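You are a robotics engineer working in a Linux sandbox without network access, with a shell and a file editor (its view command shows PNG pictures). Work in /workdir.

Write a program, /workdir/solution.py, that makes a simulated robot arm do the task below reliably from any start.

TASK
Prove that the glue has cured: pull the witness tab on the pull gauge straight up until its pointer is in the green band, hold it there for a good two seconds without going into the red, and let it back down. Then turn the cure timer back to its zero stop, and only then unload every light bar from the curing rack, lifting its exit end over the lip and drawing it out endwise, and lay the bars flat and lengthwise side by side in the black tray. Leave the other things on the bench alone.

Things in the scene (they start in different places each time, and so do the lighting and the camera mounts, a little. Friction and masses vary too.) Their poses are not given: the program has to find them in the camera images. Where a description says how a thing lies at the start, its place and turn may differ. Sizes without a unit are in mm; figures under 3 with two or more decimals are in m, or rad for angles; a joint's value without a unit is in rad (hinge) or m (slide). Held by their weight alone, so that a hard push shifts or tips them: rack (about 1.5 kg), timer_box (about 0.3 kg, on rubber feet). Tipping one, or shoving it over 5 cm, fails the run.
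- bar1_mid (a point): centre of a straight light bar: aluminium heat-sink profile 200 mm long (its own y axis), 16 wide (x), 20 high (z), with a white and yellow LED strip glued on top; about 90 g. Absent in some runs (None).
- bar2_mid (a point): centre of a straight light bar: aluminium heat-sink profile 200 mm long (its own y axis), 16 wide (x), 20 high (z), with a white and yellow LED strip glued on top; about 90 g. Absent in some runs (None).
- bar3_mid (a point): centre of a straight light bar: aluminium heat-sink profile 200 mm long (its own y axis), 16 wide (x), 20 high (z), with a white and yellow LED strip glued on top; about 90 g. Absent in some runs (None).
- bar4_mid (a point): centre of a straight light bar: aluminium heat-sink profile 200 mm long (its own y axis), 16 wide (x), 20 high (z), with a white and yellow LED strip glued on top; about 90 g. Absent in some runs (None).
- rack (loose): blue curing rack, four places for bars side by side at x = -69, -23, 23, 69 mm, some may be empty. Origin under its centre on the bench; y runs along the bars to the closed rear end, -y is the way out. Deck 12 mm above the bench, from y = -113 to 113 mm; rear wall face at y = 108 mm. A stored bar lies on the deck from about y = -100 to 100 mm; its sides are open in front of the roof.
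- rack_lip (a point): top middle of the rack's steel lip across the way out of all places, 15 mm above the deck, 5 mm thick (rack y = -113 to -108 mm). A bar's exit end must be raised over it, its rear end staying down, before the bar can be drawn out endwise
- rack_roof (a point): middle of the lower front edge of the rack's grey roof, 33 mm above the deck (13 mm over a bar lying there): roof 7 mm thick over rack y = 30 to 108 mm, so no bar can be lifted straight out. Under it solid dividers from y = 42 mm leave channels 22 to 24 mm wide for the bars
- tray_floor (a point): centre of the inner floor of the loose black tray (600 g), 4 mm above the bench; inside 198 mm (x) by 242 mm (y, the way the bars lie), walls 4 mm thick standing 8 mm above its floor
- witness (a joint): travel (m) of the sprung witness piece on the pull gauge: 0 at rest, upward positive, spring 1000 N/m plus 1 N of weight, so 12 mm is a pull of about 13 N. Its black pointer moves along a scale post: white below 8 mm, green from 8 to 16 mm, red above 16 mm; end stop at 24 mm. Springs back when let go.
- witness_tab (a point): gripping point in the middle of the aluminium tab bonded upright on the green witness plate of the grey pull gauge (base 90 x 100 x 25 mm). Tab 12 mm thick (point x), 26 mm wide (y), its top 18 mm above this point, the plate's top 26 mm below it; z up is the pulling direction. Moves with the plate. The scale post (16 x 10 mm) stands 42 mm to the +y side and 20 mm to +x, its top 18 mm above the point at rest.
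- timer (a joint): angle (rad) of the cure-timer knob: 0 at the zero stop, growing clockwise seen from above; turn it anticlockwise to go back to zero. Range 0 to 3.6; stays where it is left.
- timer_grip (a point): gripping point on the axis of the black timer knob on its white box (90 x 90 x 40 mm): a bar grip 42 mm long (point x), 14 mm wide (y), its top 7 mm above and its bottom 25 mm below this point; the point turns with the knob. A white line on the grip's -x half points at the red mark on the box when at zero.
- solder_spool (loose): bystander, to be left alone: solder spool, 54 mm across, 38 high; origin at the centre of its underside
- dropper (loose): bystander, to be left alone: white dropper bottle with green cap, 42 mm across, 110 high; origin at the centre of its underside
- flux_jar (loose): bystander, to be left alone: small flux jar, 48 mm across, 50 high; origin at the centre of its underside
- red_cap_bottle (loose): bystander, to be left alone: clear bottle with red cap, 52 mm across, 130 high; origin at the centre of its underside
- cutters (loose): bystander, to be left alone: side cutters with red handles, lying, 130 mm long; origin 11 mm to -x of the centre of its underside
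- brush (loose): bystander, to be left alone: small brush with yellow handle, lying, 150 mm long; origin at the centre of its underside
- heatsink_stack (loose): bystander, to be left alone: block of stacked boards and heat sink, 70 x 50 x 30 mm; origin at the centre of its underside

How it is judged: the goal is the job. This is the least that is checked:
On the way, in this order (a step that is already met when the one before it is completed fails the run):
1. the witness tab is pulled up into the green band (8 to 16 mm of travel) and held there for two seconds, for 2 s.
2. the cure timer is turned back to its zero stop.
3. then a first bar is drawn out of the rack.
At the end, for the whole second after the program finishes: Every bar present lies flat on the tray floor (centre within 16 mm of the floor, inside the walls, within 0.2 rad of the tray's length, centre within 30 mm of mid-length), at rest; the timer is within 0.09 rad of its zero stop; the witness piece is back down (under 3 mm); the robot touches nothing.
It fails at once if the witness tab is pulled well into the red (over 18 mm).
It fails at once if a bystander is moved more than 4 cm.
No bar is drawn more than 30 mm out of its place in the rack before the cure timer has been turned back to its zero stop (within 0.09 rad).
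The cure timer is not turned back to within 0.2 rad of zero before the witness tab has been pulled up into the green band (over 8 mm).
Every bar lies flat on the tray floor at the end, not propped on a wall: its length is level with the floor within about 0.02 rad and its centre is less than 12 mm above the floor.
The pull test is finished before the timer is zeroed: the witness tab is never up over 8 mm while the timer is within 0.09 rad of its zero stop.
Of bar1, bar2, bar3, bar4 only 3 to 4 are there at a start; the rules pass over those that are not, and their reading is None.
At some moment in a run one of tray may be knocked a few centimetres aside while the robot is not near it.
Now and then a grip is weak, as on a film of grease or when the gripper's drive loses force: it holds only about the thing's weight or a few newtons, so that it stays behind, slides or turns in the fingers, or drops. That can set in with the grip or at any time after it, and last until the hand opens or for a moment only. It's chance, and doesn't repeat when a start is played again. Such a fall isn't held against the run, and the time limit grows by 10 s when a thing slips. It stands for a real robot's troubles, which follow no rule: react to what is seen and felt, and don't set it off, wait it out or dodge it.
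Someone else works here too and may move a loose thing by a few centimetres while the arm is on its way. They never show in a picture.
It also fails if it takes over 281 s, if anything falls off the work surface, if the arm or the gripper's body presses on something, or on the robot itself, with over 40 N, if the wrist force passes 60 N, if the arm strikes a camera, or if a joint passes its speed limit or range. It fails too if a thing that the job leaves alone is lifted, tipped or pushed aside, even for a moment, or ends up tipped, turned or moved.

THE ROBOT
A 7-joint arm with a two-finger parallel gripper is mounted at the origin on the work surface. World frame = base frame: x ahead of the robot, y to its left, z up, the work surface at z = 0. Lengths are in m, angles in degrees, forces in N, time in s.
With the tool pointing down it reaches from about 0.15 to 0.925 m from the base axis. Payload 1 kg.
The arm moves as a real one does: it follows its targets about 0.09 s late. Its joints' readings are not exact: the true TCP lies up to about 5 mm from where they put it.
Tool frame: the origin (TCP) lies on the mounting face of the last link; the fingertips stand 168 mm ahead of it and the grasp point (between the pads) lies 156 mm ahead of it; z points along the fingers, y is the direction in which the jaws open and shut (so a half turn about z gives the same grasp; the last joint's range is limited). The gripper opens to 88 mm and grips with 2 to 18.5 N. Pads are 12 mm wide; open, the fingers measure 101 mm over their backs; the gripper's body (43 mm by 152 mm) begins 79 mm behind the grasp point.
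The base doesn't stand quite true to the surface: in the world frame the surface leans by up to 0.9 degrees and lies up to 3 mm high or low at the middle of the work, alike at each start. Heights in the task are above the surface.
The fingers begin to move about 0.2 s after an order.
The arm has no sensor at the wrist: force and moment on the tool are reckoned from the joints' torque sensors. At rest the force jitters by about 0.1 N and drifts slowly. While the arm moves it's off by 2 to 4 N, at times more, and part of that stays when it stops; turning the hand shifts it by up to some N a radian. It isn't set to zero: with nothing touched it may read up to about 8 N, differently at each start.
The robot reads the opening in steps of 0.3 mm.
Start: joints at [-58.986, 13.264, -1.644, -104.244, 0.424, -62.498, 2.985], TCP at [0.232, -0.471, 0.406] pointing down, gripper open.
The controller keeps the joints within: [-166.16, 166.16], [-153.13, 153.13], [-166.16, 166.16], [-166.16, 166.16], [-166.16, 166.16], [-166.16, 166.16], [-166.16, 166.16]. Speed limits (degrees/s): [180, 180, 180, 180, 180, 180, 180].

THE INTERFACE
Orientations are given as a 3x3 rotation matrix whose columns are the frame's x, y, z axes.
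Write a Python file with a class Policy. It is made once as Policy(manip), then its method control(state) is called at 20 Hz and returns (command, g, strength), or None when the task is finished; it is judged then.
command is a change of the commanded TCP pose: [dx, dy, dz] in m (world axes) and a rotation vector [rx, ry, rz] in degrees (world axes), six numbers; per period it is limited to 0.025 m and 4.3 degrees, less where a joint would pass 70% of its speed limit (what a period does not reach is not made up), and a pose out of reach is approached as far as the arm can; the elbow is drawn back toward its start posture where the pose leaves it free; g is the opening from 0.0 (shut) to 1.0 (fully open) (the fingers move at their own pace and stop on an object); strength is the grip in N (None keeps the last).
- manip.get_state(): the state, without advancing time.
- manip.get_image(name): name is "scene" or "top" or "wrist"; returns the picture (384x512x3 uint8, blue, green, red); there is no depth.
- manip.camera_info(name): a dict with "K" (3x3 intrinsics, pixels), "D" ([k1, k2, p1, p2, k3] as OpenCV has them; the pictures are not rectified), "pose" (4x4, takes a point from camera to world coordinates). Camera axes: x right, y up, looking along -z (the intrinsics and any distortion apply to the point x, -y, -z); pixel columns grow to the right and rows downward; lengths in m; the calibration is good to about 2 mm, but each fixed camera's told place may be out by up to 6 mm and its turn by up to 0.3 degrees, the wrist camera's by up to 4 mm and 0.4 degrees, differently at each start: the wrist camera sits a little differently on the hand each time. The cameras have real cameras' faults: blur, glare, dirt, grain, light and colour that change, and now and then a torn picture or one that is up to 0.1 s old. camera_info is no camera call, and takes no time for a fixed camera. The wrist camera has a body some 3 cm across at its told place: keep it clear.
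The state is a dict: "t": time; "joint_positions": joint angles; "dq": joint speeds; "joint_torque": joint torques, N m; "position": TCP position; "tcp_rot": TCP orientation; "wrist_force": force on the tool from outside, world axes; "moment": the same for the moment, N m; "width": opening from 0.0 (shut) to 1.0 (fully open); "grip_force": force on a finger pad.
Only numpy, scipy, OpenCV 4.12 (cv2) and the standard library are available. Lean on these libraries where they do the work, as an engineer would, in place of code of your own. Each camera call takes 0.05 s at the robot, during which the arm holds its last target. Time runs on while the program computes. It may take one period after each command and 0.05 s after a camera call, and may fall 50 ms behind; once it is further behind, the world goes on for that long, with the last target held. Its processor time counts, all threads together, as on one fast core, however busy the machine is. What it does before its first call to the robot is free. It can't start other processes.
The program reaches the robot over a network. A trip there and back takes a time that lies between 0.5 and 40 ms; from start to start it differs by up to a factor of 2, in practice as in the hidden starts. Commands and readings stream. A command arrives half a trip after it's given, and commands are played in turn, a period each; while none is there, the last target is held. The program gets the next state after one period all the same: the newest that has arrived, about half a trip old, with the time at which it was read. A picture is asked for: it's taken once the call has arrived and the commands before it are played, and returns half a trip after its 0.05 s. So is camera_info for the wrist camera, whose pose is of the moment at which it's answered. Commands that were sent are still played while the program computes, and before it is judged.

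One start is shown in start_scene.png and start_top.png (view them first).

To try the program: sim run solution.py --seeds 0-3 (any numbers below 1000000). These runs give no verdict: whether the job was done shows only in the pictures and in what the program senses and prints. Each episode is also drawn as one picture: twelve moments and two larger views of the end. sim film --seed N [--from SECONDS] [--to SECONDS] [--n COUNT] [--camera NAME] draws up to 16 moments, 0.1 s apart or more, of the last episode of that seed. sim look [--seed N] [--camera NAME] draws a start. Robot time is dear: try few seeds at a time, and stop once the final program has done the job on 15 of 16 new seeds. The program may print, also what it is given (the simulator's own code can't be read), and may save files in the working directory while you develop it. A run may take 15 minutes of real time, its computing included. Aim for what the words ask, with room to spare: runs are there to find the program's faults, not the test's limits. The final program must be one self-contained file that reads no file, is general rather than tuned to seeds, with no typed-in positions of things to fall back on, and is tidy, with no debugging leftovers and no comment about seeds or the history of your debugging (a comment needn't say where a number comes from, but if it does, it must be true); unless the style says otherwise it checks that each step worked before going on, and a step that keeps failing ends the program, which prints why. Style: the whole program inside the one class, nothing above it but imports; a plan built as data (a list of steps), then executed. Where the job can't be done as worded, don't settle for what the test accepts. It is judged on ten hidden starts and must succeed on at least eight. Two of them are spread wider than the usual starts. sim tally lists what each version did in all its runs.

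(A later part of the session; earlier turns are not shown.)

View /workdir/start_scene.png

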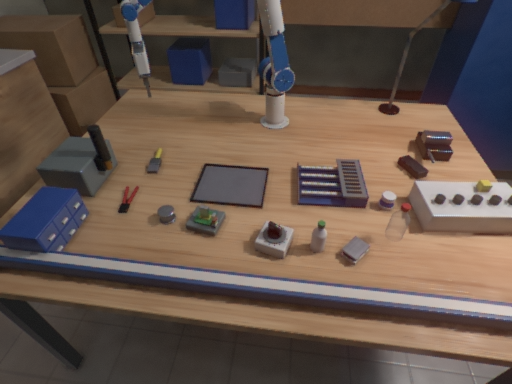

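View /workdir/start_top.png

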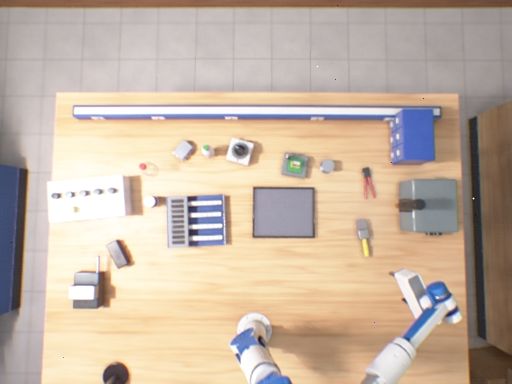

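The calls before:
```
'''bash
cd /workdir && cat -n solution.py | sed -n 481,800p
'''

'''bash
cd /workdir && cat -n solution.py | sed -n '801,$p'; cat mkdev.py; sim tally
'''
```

```text
   481	        else:
   482	            raise self.Failed("the tray is not seen under the bar")
   483	        yield from self.carry(self.frame(z=0.032) @ lane, 0.1)
   484	        yield from self.carry(self.frame(z=0.005) @ lane, 0.03)
   485	        yield from self.move(self.frame(z=-0.003) @ lane @ np.linalg.inv(self.grip), speed=0.007,
   486	                             stop=self.guard("wrist_force", 3))
   487	        self.grip, self.last_bar = None, lane
   488	        yield from self.jaws(self.gap() + 0.011)
   489	        yield from self.move(self.frame(z=0.04) @ self.target, speed=0.12)
   490	        yield from self.rise()
   491	
   492	    def bar_looks(self):
   493	        """The models that a bar outside the rack may match."""
   494	        return ("bar", "bar side", "bar back on floor", "bar back on wood") if self.fumbled else ("bar",)
   495	
   496	    def free_bars(self, view, around, span, turn, heights):
   497	        """Whole bars in view around a pose on the bench: whichever way up, flat or propped."""
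   498	        self.hide_roof(view)
   499	        rests, yaws = [around @ self.frame(z=z) for z in heights], np.radians(np.arange(-turn, turn + 1, 2))
   500	        bars = [bar for name in self.bar_looks()
   501	                for bar in self.find_bars(view, name, rests, span, yaws, 10, [0.004, 0.004, 0.012, 0.1, 0, 0.03])]
   502	        return [bar for bar in self.distinct(bars) if not self.under_roof(bar)]
   503	
   504	    def under_roof(self, bar):
   505	        x, y, _ = self.apply(self.within(self.things["rack"], bar), [0, 0.1, 0])
   506	        return abs(x) < 0.1 and 0.024 < y < 0.15
   507	
   508	    def lies_well(self, bar):
   509	        """Whether a bar, in the tray's frame, lies flat and lengthwise inside the walls."""
   510	        ends = self.apply(bar, [[0, -0.1, 0], [0, 0.1, 0]])
   511	        return (np.all(np.abs(ends[:, :2]) < [0.088, 0.116]) and abs(bar[0, 1]) < 0.12
   512	                and np.all(ends[:, 2] < self.FLOOR + 0.011))
   513	
   514	    def inspect_tray(self):
   515	        view = yield from self.overlook("tray")
   516	        tray = self.things["tray"]
   517	        bars = [self.within(tray, bar) for bar in self.free_bars(view, tray, (0.1, 0.03), 10, [self.FLOOR])]
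   518	        self.laid = [bar for bar in bars if self.lies_well(bar)]
   519	
   520	    def find_stray(self):
   521	        """A bar that is neither under the rack's roof nor well in the tray."""
   522	        rack, tray, self.fumbled = self.things["rack"], self.things["tray"], True
   523	        spots = [tray[:2, 3], (rack[:2, 3] + tray[:2, 3]) / 2]
   524	        for n, (x, y) in enumerate(spots if self.last_bar is None else [self.last_bar[:2, 3], *spots]):
   525	            spot = self.frame(x, y, tray[2, 3], self.yaw(tray))
   526	            yield from self.travel(spot @ self.frame(z=0.2, yaw=-np.pi / 2) @ self.frame(-self.CAMERA_OFFSET),
   527	                                   self.FULL_OPENING)
   528	            view = self.look()
   529	            for turn in (24, 90) if n == 0 or self.attempt == 3 else (24,):
   530	                strays = [bar for bar in self.free_bars(view, spot, (0.15, 0.08), turn, [0.003, 0.022])
   531	                          if not self.lies_well(self.within(tray, bar))]
   532	                if strays:
   533	                    return max(strays, key=lambda bar: bar[2, 3])
   534	        raise self.Failed("a bar is missing")
   535	
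   536	    def lift_stray(self, bar):
   537	        """Pick up a bar wherever it lies and lift it clear."""
   538	        level = self.frame(*bar[:3, 3], self.yaw(bar))
   539	        yield from self.travel(level @ self.frame(z=0.13, yaw=-np.pi / 2), self.STRADDLE)
   540	        view = self.look()
   541	        closer = [(name, pose) for name in self.bar_looks()
   542	                  for pose in self.find_bars(view, name, [bar], (0.01, 0.008), np.radians([-2, 0, 2]), 1,
   543	                                             [0.004, 0.004, 0.006, 0.06, 0, 0.03])]
   544	        self.require(closer, "the stray bar is not seen from close by")
   545	        name, bar = closer[0]
   546	        yield from self.pick(bar, self.BAR_GRIP - 0.003, (0, 0, 0, -0.022, 0.022, -0.035)[self.attempt])
   547	        self.leds_up = name == "bar"
   548	        level = self.frame(*bar[:2, 3], 0, self.yaw(bar))
   549	        height = max(self.carry_height([level, self.free_lane(self.laid)]), bar[2, 3] + 0.025)
   550	        if self.within(self.things["rack"], bar)[1, 3] > -0.2:
   551	            height = max(height, 0.065)
   552	        yield from self.carry(self.frame(z=height) @ level, 0.05, settle=0.25)
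   553	        self.check_grip(0.02, 0.15)
   554	
   555	    # ---------------------------------------------------- looking and reaching
   556	
   557	    def locate(self, view, name, level):
   558	        """Update a thing's pose from a wrist picture; its height too if `level`."""
   559	        model, guess = self.models[name], self.things[name]
   560	        yaws = np.arange(-21, 22, 3)
   561	        if level:  # the top picture cannot tell how the two small boxes are turned
   562	            yaws = {"gauge": np.arange(-90, 90, 5), "timer": np.arange(-45, 45, 5)}.get(name, yaws)
   563	        matches = self.search(view, model, guess, (0.08, 0.08), np.radians(yaws), count=3)
   564	        if matches[0][0] < 0.3:
   565	            return False
   566	        freedom = [0.01, 0.01, 0.005 if level else 0.0003, 0, 0, 0.1]
   567	        _, pose, share = max(((score, *self.fit(view, model.edges, start, freedom, (5, 4, 3, 2, 1.5, 1.5)))
   568	                              for score, start in matches), key=lambda fit: fit[0] + fit[2])
   569	        if share > 0.6:
   570	            self.things[name] = pose
   571	        return share > 0.6
   572	
   573	    def overlook(self, name, yaw=None):
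   574	        """Put the wrist camera straight above a thing and measure its pose; returns the picture."""
   575	        large = name in ("rack", "tray")
   576	        for n in range(4):
   577	            guess = self.things[name]
   578	            if large:
   579	                above = guess @ self.frame(0, -0.04 if name == "rack" else -0.01, 0.185, yaw=-np.pi / 2)
   580	            else:
   581	                above = self.frame(*guess[:2, 3], 0.15, np.arctan2(guess[1, 3], guess[0, 3]) if yaw is None else yaw)
   582	            # Another try is made from another spot, out of any glare or dirt on the lens.
   583	            aside = self.frame(0, 0.03 * (-1) ** (n + self.attempt), 0.02) if n + self.attempt else np.eye(4)
   584	            yield from self.travel(above @ aside @ self.frame(-self.CAMERA_OFFSET), self.FULL_OPENING)
   585	            view = self.look()
   586	            if self.locate(view, name, level=True):
   587	                self.second_guess.pop(name, None)
   588	                if np.linalg.norm(self.things[name][:2, 3] - guess[:2, 3]) < 0.02:
   589	                    return view
   590	        if name in self.second_guess:
   591	            self.things[name], self.second_guess[name] = self.second_guess[name], self.things[name]
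   592	        raise self.Failed(f"the {name} is not seen from above")
   593	
   594	    def line_up(self, name, offset):
   595	        """Bring the hand to `offset` from a thing, following it if it has been moved."""
   596	        for _ in range(4):
   597	            goal = self.things[name] @ offset
   598	            yield from self.travel(goal, self.FULL_OPENING)
   599	            if self.locate(self.look(), name, level=False):
   600	                error = self.within(goal, self.things[name] @ offset)
   601	                if np.linalg.norm(error[:2, 3]) < 0.008 and abs(self.yaw(error)) < 0.08:
   602	                    return
   603	        raise self.Failed(f"the {name} is not seen from close by")
   604	
   605	    def take(self, grasp, depth, widths):
   606	        """Reach down around a thing, the last `depth` gently, and close on it.
   607	
   608	        Returns the force that was read just before the fingers touched it.
   609	        """
   610	        self.require(abs(self.twist(grasp)) < self.TWIST_LIMIT + 0.2, "the wrist cannot turn that far")
   611	        if self.opening != self.STRADDLE:
   612	            yield from self.jaws(self.STRADDLE)
   613	        yield from self.move(grasp @ self.frame(z=depth + 0.004), speed=0.12, settle=0.15)
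   614	        arrived = yield from self.move(grasp, speed=0.025, stop=self.guard("wrist_force", 6))
   615	        self.require(arrived or self.target[2, 3] < grasp[2, 3] + 0.006, "the fingers landed on something")
   616	        yield from self.wait(0.25)
   617	        free = yield from self.felt(0.15)
   618	        yield from self.jaws(0.0)
   619	        self.require(widths[0] < self.gap() < widths[1], f"the fingers closed to {self.gap() * 1000:.1f} mm")
   620	        return free
   621	
   622	    def rise(self):
   623	        """Go straight up until the fingers are above everything."""
   624	        yield from self.move(self.frame(z=max(0.14 - self.target[2, 3], 0)) @ self.target, speed=0.2)
   625	
   626	    def back_off(self):
   627	        """After a failure: set down whatever is held, let go and get clear."""
   628	        self.comply(None)
   629	        if self.grip is not None and self.gap() >= 0.012:
   630	            down = self.frame(z=0.02 - self.target[2, 3]) @ self.target
   631	            yield from self.move(down, speed=0.02, stop=self.guard("wrist_force", 4))
   632	        self.grip, self.fumbled = None, self.fumbled or self.grip is not None
   633	        if self.opening == 0 and self.gap() >= 0.008:
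   634	            yield from self.jaws(self.gap() + 0.012)
   635	        yield from self.rise()
   636	
   637	    # ------------------------------------------------------------------ motion
   638	
   639	    def hand(self):
   640	        """The hand frame as the joints give it."""
   641	        pose = np.eye(4)
   642	        pose[:3, :3] = np.array(self.state["tcp_rot"]) * [1, -1, -1]
   643	        pose[:3, 3] = self.state["position"] - pose[:3, 2] * self.GRASP_DEPTH
   644	        return pose
   645	
   646	    def gap(self):
   647	        return self.state["width"] * self.FULL_OPENING
   648	
   649	    def at_target(self):
   650	        error = self.within(self.target, self.hand())
   651	        return np.linalg.norm(error[:3, 3]) < 0.003 and Rotation.from_matrix(error[:3, :3]).magnitude() < 0.01
   652	
   653	    def twist(self, pose):
   654	        """Turn of the hand against the arm, which the last joint has to supply."""
   655	        return self.wrap(self.yaw(pose) - np.arctan2(pose[1, 3], pose[0, 3]))
   656	
   657	    def command(self, pose):
   658	        """Spend one period commanding the hand to `pose`, plus what it gives way to force."""
   659	        if self.wanted_force is not None:
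   660	            excess = np.nan_to_num(self.state["wrist_force"] - self.wanted_force)
   661	            self.give = np.clip(self.give + np.clip(3e-5 * excess, -3e-4, 3e-4), -0.008, 0.008)
   662	        self.target, previous, self.sent = pose, self.sent, self.frame(*self.give) @ pose
   663	        tcp = [self.apply(p, [0, 0, self.GRASP_DEPTH]) for p in (previous, self.sent)]
   664	        turn = Rotation.from_matrix(pose[:3, :3] @ previous[:3, :3].T).as_rotvec(degrees=True)
   665	        yield np.r_[tcp[1] - tcp[0], turn], self.opening / self.FULL_OPENING, self.STRENGTH
   666	
   667	    def comply(self, wanted_force):
   668	        """Give way along each world axis until its force is as wanted; NaN or None stays stiff."""
   669	        self.target, self.give, self.wanted_force = self.sent, np.zeros(3), wanted_force
   670	
   671	    def wait(self, seconds):
   672	        for _ in range(round(seconds / self.PERIOD)):
   673	            yield from self.command(self.target)
   674	
   675	    def move(self, goal, speed=0.3, turn_speed=1.25, stop=None, settle=0.0):
   676	        """Move the grasp point in a straight line; False if `stop` ended the move early."""
   677	        ends = []
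   678	        for pose in (self.target, goal):
   679	            _, pitch, roll = Rotation.from_matrix(pose[:3, :3]).as_euler("ZXY")
   680	            ends.append(np.r_[pose[:3, 3], np.arctan2(pose[1, 3], pose[0, 3]) + self.twist(pose), pitch, roll])
   681	        change = ends[1] - ends[0]
   682	        distance, angle = np.linalg.norm(change[:3]), np.linalg.norm(change[3:])
   683	        cruise = max(distance / speed, angle / turn_speed, self.PERIOD)
   684	        ramp = np.clip(max(distance / 0.8, angle / 4.0) / cruise, 0.1, 0.4)
   685	        rate = np.convolve(np.ones(int(np.ceil(cruise / self.PERIOD))), np.ones(int(np.ceil(ramp / self.PERIOD))))
   686	        recent = [self.target]  # the arm lags, so a stop goes back to where it really is
   687	        for share in np.cumsum(rate) / rate.sum():
   688	            if stop and stop():
   689	                yield from self.command(recent[0])
   690	                return False
   691	            recent = [*recent[-2:], self.target]
   692	            yield from self.command(self.frame(*(ends[0] + share * change)))
   693	        yield from self.wait(settle)
   694	        return True
   695	
   696	    def guard(self, reading, limit):
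   697	        """A stop condition: the force or moment has jumped by `limit` within 0.4 s."""
   698	        history = [np.array(self.state[reading])] * 8
   699	
   700	        def jumped():
   701	            history.append(np.array(self.state[reading]))
   702	            return np.linalg.norm(history[-1] - history[-9]) > limit
   703	        return jumped
   704	
   705	    def travel(self, goal, opening):
   706	        """Take the empty hand to `goal`, crossing the bench above everything on it."""
   707	        here, self.opening = self.target, opening
   708	        if np.linalg.norm(goal[:2, 3] - here[:2, 3]) > 0.1 or abs(self.twist(goal) - self.twist(here)) > 0.5:
   709	            lift = [self.frame(z=max(self.TRAVEL_HEIGHT - pose[2, 3], 0)) @ pose for pose in (here, goal)]
   710	            for waypoint in lift:
   711	                if not np.allclose(waypoint, self.target) and not np.allclose(waypoint, goal):
   712	                    yield from self.move(waypoint)
   713	        yield from self.move(goal, settle=0.35)
   714	        for _ in range(3):
   715	            if self.at_target():
   716	                break
   717	            yield from self.wait(0.5)
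   718	            if not self.at_target():  # the controller cut some commands short
   719	                self.target = self.sent = self.hand()
   720	                yield from self.move(goal, speed=0.1, turn_speed=0.4, settle=0.5)
   721	        self.require(self.at_target(), "the arm does not reach its goal")
   722	        if abs(self.gap() - opening) > 0.002:
   723	            yield from self.jaws(opening)
   724	
   725	    def jaws(self, opening):
   726	        """Set the opening and wait until the fingers have stopped."""
   727	        self.opening = opening
   728	        yield from self.wait(0.35)
   729	        for _ in range(30):
   730	            before = self.gap()
   731	            yield from self.wait(0.1)
   732	            if abs(self.gap() - before) < 0.0004:
   733	                return
   734	
   735	    def felt(self, seconds=0.2):
   736	        """Mean force on the hand while it holds still."""
   737	        readings = []
   738	        for _ in range(round(seconds / self.PERIOD)):
   739	            yield from self.command(self.target)
   740	            readings.append(self.state["wrist_force"])
   741	        return np.mean(readings, 0)
   742	
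   743	    # ---------------------------------------------------------------- geometry
   744	
   745	    @staticmethod
   746	    def frame(x=0.0, y=0.0, z=0.0, yaw=0.0, pitch=0.0, roll=0.0):
   747	        """Pose turned by yaw about z, then pitch about x, then roll about y."""
   748	        pose = np.eye(4)
   749	        pose[:3, :3] = Rotation.from_euler("ZXY", [yaw, pitch, roll]).as_matrix()
   750	        pose[:3, 3] = x, y, z
   751	        return pose
   752	
   753	    @staticmethod
   754	    def yaw(pose):
   755	        return np.arctan2(-pose[0, 1], pose[1, 1])
   756	
   757	    @staticmethod
   758	    def wrap(angle, period=2 * np.pi):
   759	        return (angle + period / 2) % period - period / 2
   760	
   761	    @staticmethod
   762	    def apply(pose, points):
   763	        return np.asarray(points, float) @ pose[:3, :3].T + pose[:3, 3]
   764	
   765	    @staticmethod
   766	    def within(base, pose):
   767	        """The pose as seen from the frame `base`."""
   768	        return np.linalg.solve(base, pose)
   769	
   770	    # ------------------------------------------------------------------ models
   771	
   772	    @staticmethod
   773	    def box(x, y, half_x, half_y):
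   774	        return np.array([x, y]) + np.array([[-1, -1], [1, -1], [1, 1], [-1, 1]]) * [half_x, half_y]
   775	
   776	    @staticmethod
   777	    def disc(radius):
   778	        angles = np.linspace(0, 2 * np.pi, 32, endpoint=False)
   779	        return radius * np.c_[np.cos(angles), np.sin(angles)]
   780	
   781	    def edge_points(self, start, end, inner, outer, drop=0.0, spacing=6.0):
   782	        """Samples of an edge that has colour `inner` on its left.
   783	
   784	        A row holds point, direction, colour step, and the height of the wall
   785	        under the edge.
   786	        """
   787	        start, end = np.array(start, float), np.array(end, float)
   788	        length = np.linalg.norm(end - start)
   789	        count = int(np.clip(length / spacing, 1, 16))
   790	        beside = np.sqrt(self.COLOURS[outer])
   791	        step = beside - np.sqrt(self.COLOURS[inner])
   792	        if {inner, outer} in ({"grey", "wood"}, {"green", "grey"}, {"led", "strip"}):
   793	            step -= 0.9 * beside * (step @ beside) / (beside @ beside)  # go by hue: shadows lie next to these
   794	        return [np.r_[(start + (end - start) * (i + 1) / (count + 1)) / 1000,
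   795	                      (end - start) / length, step / np.linalg.norm(step), drop / 1000]
   796	                for i in range(count)]
   797	
   798	    def model(self, height, cell, reach, faces, weights=(1.0, 2.0, 1.5)):
   799	        """Search template and edge samples of a thing made of flat faces.
   800
```

```text
   801	        A face is (outline, z, wall height, colour, colour beside it, sides to
   802	        fit). `reach` is the outline that the template covers, `height` the
   803	        plane it is matched in and `cell` its resolution.
   804	        """
   805	        edges = []
   806	        for outline, z, drop, inner, outer, sides in faces:
   807	            for i in range(len(outline)) if sides is None else sides:
   808	                a, b = outline[i], outline[(i + 1) % len(outline)]
   809	                edges += self.edge_points([*a, z], [*b, z], inner, outer, drop, 2 * cell)
   810	        return SimpleNamespace(height=height / 1000, cell=cell / 1000, reach=reach, faces=faces,
   811	                               weights=weights, edges=np.array(edges))
   812	
   813	    def build_models(self):
   814	        box, disc = self.box, self.disc
   815	
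   816	        def bar(leds):
   817	            rows = self.LEDS[:leds] * 1000
   818	            return self.model(20.5, 1.5, box(0, rows.mean(), 6, np.ptp(rows) / 2 + 12),
   819	                              [(box(0, y, 3, 3.7), 20.5, 0, "led", "strip", None) for y in rows], (0.2, 0.3, 2.5))
   820	
   821	        return {
   822	            "gauge": self.model(33, 1.5, box(0, 0, 55, 60), [
   823	                (box(0, 0, 45, 50), 25, 25, "grey", "wood", None),
   824	                (box(0, 0, 28, 28), 33, 3, "green", "grey", None),
   825	                (box(0, 0, 11, 18), 33, 0, "glue", "green", None),
   826	                (box(0, 0, 6, 13), 77, 0, "white", "green", None)]),
   827	            "plate": self.model(33, 1.5, box(0, 0, 28, 28), [
   828	                (box(0, 0, 28, 28), 33, 3, "green", "grey", None),
   829	                (box(0, 0, 11, 18), 33, 0, "glue", "green", None)]),
   830	            "knob": self.model(85, 0.5, box(0, 0, 21, 7), [
   831	                (box(-10.5, 0, 8.5, 1.2), self.KNOB_TOP * 1000, 0, "white", "black", None)]),
   832	            "timer": self.model(44, 1.5, box(0, 0, 55, 55), [
   833	                (box(0, 0, 45, 45), 40, 37, "white", "wood", None),
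   834	                (disc(34), 46, 6, "dial", "white", None),
   835	                (disc(21.5), 53, 7, "black", "dial", None),
   836	                (box(-40, 0, 4, 1.7), 40, 0, "red", "white", [])]),
   837	            "rack": self.model(42, 3, box(0, 0, 116, 127), [
   838	                (box(0, -42, 102, 72), 12, 12, "blue", "wood", [1, 3]),
   839	                (box(0, 110.5, 102, 2.5), 52, 52, "blue", "wood", [2]),
   840	                (box(0, 69, 102, 39), 52, 7, "grey", "wood", [1, 3]),
   841	                (box(0, 69, 102, 39), 52, 7, "grey", "blue", [0]),
   842	                *[(box(x, 69, 7, 25), 52, 0, "slot", "grey", None) for x in range(-80, 81, 20)],
   843	                *[(box(x * 1000, -35, 7, 65), 32, 0, "white", "blue", []) for x in self.PLACES]],
   844	                (0.5, 2.0, 1.5)),
   845	            "tray": self.model(10, 3, box(0, 0, 114, 136), [
   846	                (box(0, 0, 103, 125), 12, 12, "black", "wood", None),
   847	                (box(0, 0, 95, 117), 4, 0, "floor", "black", None),
   848	                (box(0, 0, 84, 106), 4, 0, None, None, [])], (1.0, 0.5, 0.3)),
   849	            "bar": bar(9),
   850	            "bar end": bar(5),
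   851	            "bar side": self.model(16, 1.5, box(0, 0, 9, 109), [
   852	                (box(0, 0, 10, 100), 16, 0, "white", "floor", None),
   853	                (box(0, 0, 1.5, 100), 16, 0, "black", "white", [1, 3])], (1.0, 0.5, 0.5)),
   854	            **{f"bar back on {ground}": self.model(20, 1.5, box(0, 0, 14, 108), [
   855	                (box(0, 0, 8, 100), 20, 0, "white", ground, None)], (1.0, 1.5, 1.5)) for ground in ("floor", "wood")},
   856	        }
   857	
   858	    def finger_edges(self):
   859	        """Outline of the open fingers in the hand frame, as the wrist camera sees it."""
   860	        edges = []
   861	        for start, end in self.FINGER_OUTLINE:
   862	            edges += self.edge_points(start, end, "black", "wood", spacing=1.2)
   863	            edges += self.edge_points(np.multiply(end, [1, -1, 1]), np.multiply(start, [1, -1, 1]),
   864	                                      "black", "wood", spacing=1.2)
   865	        return np.array(edges)
   866	
   867	    # ------------------------------------------------------------------ vision
   868	
   869	    def picture(self, camera):
   870	        """A picture with its camera, evened out in brightness."""
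   871	        image = self.manip.get_image(camera).astype(np.float32)
   872	        info = self.manip.camera_info(camera)
   873	        bench = np.percentile(image[100:300:4, 60:450:4] if camera == "top" else image[:290:4, ::4], 65, (0, 1))
   874	        image = cv2.GaussianBlur(image * np.float32(155 / bench.mean()), (0, 0), 0.6)
   875	        view = SimpleNamespace(image=image, pose=np.array(info["pose"]), K=np.array(info["K"]),
   876	                               D=np.array(info["D"]), clear=np.ones(image.shape[:2], np.float32))
   877	        if camera == "wrist":
   878	            view.pose = view.pose @ self.mount_fix
   879	            view.hand = self.hand()
   880	        return view
   881	
   882	    def hide(self, view, pose, *ranges):
   883	        """Mark what lies behind a box (x, y and z ranges in mm) as not seen."""
   884	        corners = np.stack(np.meshgrid(*ranges), -1).reshape(-1, 3) / 1000
   885	        pixels = self.project(view, self.apply(pose, corners))
   886	        cv2.fillConvexPoly(view.clear, cv2.convexHull(np.round(pixels).astype(np.int32)), 0)
   887	
   888	    def look(self):
   889	        """A wrist picture with the gripper masked out."""
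   890	        view = self.picture("wrist")
   891	        half = self.gap() * 500
   892	        for side in (1, -1):
   893	            self.hide(view, view.hand, (-6, 8), (side * (half - 1), side * (half + 10)), (-14, 38))
   894	            self.hide(view, view.hand, (-12, 12), (side * (half + 2), side * (half + 12)), (32, 80))
   895	            self.hide(view, view.hand, (-22, 22), (side * (half - 1), side * (half + 32)), (69, 80))
   896	        self.hide(view, view.hand, (-23, 23), (-90, 90), (77, 110))
   897	        return view
   898	
   899	    @staticmethod
   900	    def project(view, points):
   901	        local = (points - view.pose[:3, 3]) @ view.pose[:3, :3]
   902	        depth = np.maximum(-local[..., 2], 1e-3)
   903	        x, y = local[..., 0] / depth, -local[..., 1] / depth
   904	        k1, k2, p1, p2, k3 = view.D
   905	        r2 = np.minimum(x * x + y * y, 1.2)
   906	        gain = 1 + r2 * (k1 + r2 * (k2 + r2 * k3))
   907	        u = x * gain + 2 * p1 * x * y + p2 * (r2 + 2 * x * x)
   908	        v = y * gain + 2 * p2 * x * y + p1 * (r2 + 2 * y * y)
   909	        return np.stack([view.K[0, 0] * u + view.K[0, 2], view.K[1, 1] * v + view.K[1, 2]], -1)
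   910	
   911	    @staticmethod
   912	    def sample(image, pixels):
   913	        return cv2.remap(image, pixels.astype(np.float32), None, cv2.INTER_LINEAR)
   914	
   915	    @staticmethod
   916	    def features(colours, weights):
   917	        """Brightness and two hue channels; a change of light only adds a constant."""
   918	        blue, green, red = np.moveaxis(np.log(colours + 25), -1, 0)
   919	        channels = [(blue + green + red) / 3, red - green, green - blue]
   920	        return (np.stack(channels, -1) * weights).astype(np.float32)
   921	
   922	    def template(self, model, yaw, cell):
   923	        """Zero-mean, unit-length picture of the model from above, and its mask."""
   924	        half = np.ceil(np.abs(self.apply(self.frame(yaw=yaw), np.c_[model.reach, np.zeros(4)])[:, :2])
   925	                       .max(0) / 1000 / cell).astype(int)
   926	        size, fine = 2 * half + 1, 3
   927	        paint = np.zeros((size[1] * fine, size[0] * fine, 4), np.float32)
   928	        turn = self.frame(yaw=yaw)[:2, :2]
   929	        ground = (model.reach, 0, 0, model.faces[0][4])
   930	        for outline, _, _, colour, *_ in [ground, *model.faces]:
   931	            corners = (outline @ turn.T / 1000 / cell + half + 0.5) * fine - 0.5
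   932	            value = (*self.COLOURS[colour], 1) if colour else (0, 0, 0, 0)
   933	            cv2.fillPoly(paint, [np.round(corners * 16).astype(np.int32)], value, shift=4)
   934	        paint = cv2.resize(paint, tuple(size), interpolation=cv2.INTER_AREA)
   935	        paint = cv2.GaussianBlur(paint, (0, 0), 0.7)
   936	        mask = (paint[..., 3] > 0.6).astype(np.float32)
   937	        picture = self.features(paint[..., :3] / np.maximum(paint[..., 3:], 0.1), model.weights)
   938	        picture = (picture - picture[mask > 0].mean(0)) * mask[..., None]
   939	        return picture / np.linalg.norm(picture), mask
   940	
   941	    def search(self, view, model, around, span, yaws, cell=None, count=1):
   942	        """Best template matches as (score, pose), within `span` (x, y) of a pose."""
   943	        cell = cell or model.cell
   944	        templates = [self.template(model, yaw, cell) for yaw in yaws]
   945	        margin = np.max([mask.shape[::-1] for _, mask in templates], 0) // 2
   946	        steps = np.ceil(np.array(span) / cell).astype(int)
   947	        x, y = np.meshgrid(*[np.arange(-n, n + 1) * cell for n in steps + margin])
   948	        pixels = self.project(view, self.apply(around, np.stack([x, y, x * 0 + model.height], -1)))
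   949	        clear = self.sample(view.clear, pixels)[..., None]
   950	        seen = self.features(self.sample(view.image, pixels), model.weights) * clear
   951	        filler = cv2.blur(seen, (31, 31)) / (cv2.blur(clear, (31, 31))[..., None] + 1e-3)
   952	        mean = seen.sum((0, 1)) / (clear.sum() + 1)
   953	        weight = np.minimum(cv2.blur(clear, (31, 31))[..., None] * 5, 1)
   954	        seen = seen + (1 - clear) * (weight * filler + (1 - weight) * mean) - mean
   955	        scores = []
   956	        for picture, mask in templates:
   957	            cut = margin - np.array(mask.shape[::-1]) // 2
   958	            part = seen[cut[1]:seen.shape[0] - cut[1], cut[0]:seen.shape[1] - cut[0]]
   959	            sums = [cv2.matchTemplate(channel, mask, cv2.TM_CCORR)
   960	                    for channel in (*cv2.split(part), (part ** 2).sum(2))]
   961	            spread = sums[3] - sum(s ** 2 for s in sums[:3]) / mask.sum() + 0.003 * mask.sum()
   962	            scores.append(cv2.matchTemplate(part, picture, cv2.TM_CCORR) / np.sqrt(spread))
   963	        best, turn = np.max(scores, 0), np.argmax(scores, 0)
   964	        matches = []
   965	        for _ in range(count):
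   966	            row, column = np.unravel_index(best.argmax(), best.shape)
   967	            shift = (np.array([column, row]) - steps) * cell
   968	            matches.append((best[row, column], around @ self.frame(*shift, yaw=yaws[turn[row, column]])))
   969	            cv2.circle(best, (int(column), int(row)), int(0.012 / cell), -1, -1)
   970	        return matches
   971	
   972	    def fit(self, view, edges, pose, freedom, windows=(5, 3, 2, 1.5)):
   973	        """Refine a pose on the picture's edges; returns it and the share of edges found.
   974	
   975	        `freedom` is how far the pose may be out: shifts along and turns about
   976	        its own axes.
   977	        """
   978	        freedom, state, share = np.array(freedom), np.zeros(6), 0.0
   979	
   980	        def posed(scaled):
   981	            change = np.eye(4)
   982	            change[:3, :3] = Rotation.from_rotvec(scaled[3:] * freedom[3:]).as_matrix()
   983	            change[:3, 3] = scaled[:3] * freedom[:3]
   984	            return pose @ change
   985	
   986	        # Where the wall under an edge faces the camera, the outline is at its foot.
   987	        to_eye = self.within(pose, view.pose)[:3, 3] - edges[:, :3]
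   988	        points = edges[:, :3].copy()
   989	        points[:, 2] -= edges[:, 9] * (np.cross(to_eye, edges[:, 3:6])[:, 2] > 0)
   990	        for window in windows:
   991	            now = posed(state)
   992	            pixels = self.project(view, self.apply(now, points))
   993	            along = self.project(view, self.apply(now, points + edges[:, 3:6] * 1e-3)) - pixels
   994	            along /= np.linalg.norm(along, axis=1, keepdims=True) + 1e-9
   995	            normal = np.c_[-along[:, 1], along[:, 0]]
   996	            offsets = np.arange(-window - 1, window + 1.1, 0.25)
   997	            lines = pixels[:, None] + normal[:, None] * offsets[:, None]
   998	            profile = np.sqrt(sum(self.sample(view.image, lines + k * along[:, None]) for k in (-1, 0, 1)) / 3)
   999	            slope = ((profile[:, 6:] - profile[:, :-6]) * edges[:, None, 6:9]).sum(2)
  1000	            offsets = offsets[3:-3]
  1001	            peak = (slope * (1 - 0.3 * (offsets / window) ** 2)).argmax(1)
  1002	            visible = self.sample(view.clear, lines).min(1) > 0.9
  1003	            found = visible & (slope[np.arange(len(peak)), peak] > 0.35) & (np.abs(offsets[peak]) <= window)
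  1004	            if found.sum() < 8:
  1005	                return pose, 0.0
  1006	            error = offsets[peak][found]
  1007	            jacobian = np.stack([((self.project(view, self.apply(posed(state + d), points)) - pixels)
  1008	                                  * normal).sum(1)[found] for d in np.eye(6) * 1e-3], 1) * 1e3
  1009	            step, weight = np.zeros(6), np.ones(len(error))
  1010	            for _ in range(6):
  1011	                weighted = jacobian.T * weight
  1012	                step = np.linalg.solve(weighted @ jacobian + np.eye(6), weighted @ error - state)
  1013	                weight = 1 / (1 + ((error - jacobian @ step) / (0.35 * window)) ** 2)
  1014	            state = state + step
  1015	            share = (np.abs(error - jacobian @ step) < 1).sum() / max(visible.sum(), 0.4 * len(edges))
  1016	        return posed(state), share
import sys
s=open('solution.py').read().replace('class Policy:','class Base:')
s+='''
class Policy(Base):
    def __init__(s,m):
        import time
        s.rec=[]; s.log=[]; s.ev=[]; s.tag=int(time.time()*1000)%10**8; s.where=''
        class M:
            def get_state(_): return m.get_state()
            def get_image(_,n): s.im=m.get_image(n); return s.im
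            def camera_info(_,n):
                ci=m.camera_info(n); s.rec.append(dict(n=n,im=s.im,ci=ci,st=s.state,things=dict(s.things),fix=s.mount_fix,grip=s.grip,fits=[],who=s.stack())); return ci
        super().__init__(M())
    def stack(s):
        import inspect
        f=inspect.currentframe(); o=[]
        while f:
            if f.f_code.co_name=='execute': break
            o.append(f.f_code.co_name); f=f.f_back
        return '/'.join(o[::-1][:-3])
    def fit(s,v,e,p,*a):
        r=super().fit(v,e,p,*a); s.rec[-1]['fits'].append((next((k for k in s.models if s.models[k].edges is e),'fing'),r[0],r[1])); return r
    def control(s,st):
        import pickle
        try: r=super().control(st)
        except Exception:
            import traceback; print(traceback.format_exc()); r=None
        g=s.program; o=[]
        while g is not None and hasattr(g,'gi_code'): o.append(g.gi_code.co_name); g=g.gi_yieldfrom
        s.log.append((st,s.target,'/'.join(o[1:-1])))
        if r is None or st['t']>275:
            print('tag',s.tag); pickle.dump((s.rec,s.log),open(f'/workdir/d/r_{s.tag}.pkl','wb')); return None
        return r
'''
if len(sys.argv)>1: s+=open(sys.argv[1]).read()
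open('dev.py','w').write(s)
version 1, ex1.py: 1 runs, on seeds 0; peak wrist force 1 N, highest fall 0 mm, largest shift of a thing to be left alone 0 mm
version 2, ex2.py: 1 runs, on seeds 0; peak wrist force 1 N, highest fall 0 mm, largest shift of a thing to be left alone 0 mm
version 3, ex3.py: 6 runs, on seeds 9,11,13,18,24,45; peak wrist force 18 N, highest fall 0 mm, largest shift of a thing to be left alone 0 mm
version 4, dev.py: 2 runs, on seeds 0,11; peak wrist force 14 N, highest fall 0 mm, largest shift of a thing to be left alone 0 mm
version 5, dev.py: 2 runs, on seeds 0,11; peak wrist force 15 N, highest fall 2 mm, largest shift of a thing to be left alone 0 mm
version 6, dev.py: 4 runs, on seeds 0,5,18,24; peak wrist force 15 N, highest fall 0 mm, largest shift of a thing to be left alone 40 mm
version 7, dev.py: 2 runs, on seeds 0,5; peak wrist force 17 N, highest fall 25 mm, largest shift of a thing to be left alone 40 mm
version 8, dev.py: 2 runs, on seeds 24,45; peak wrist force 22 N, highest fall 20 mm, largest shift of a thing to be left alone 0 mm
version 9, dev.py: 2 runs, on seeds 24,45; peak wrist force 15 N, highest fall 19 mm, largest shift of a thing to be left alone 0 mm
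version 10, dev.py: 4 runs, on seeds 100-103; peak wrist force 15 N, highest fall 0 mm, largest shift of a thing to be left alone 0 mm
The program as it stands hasn't run.
```

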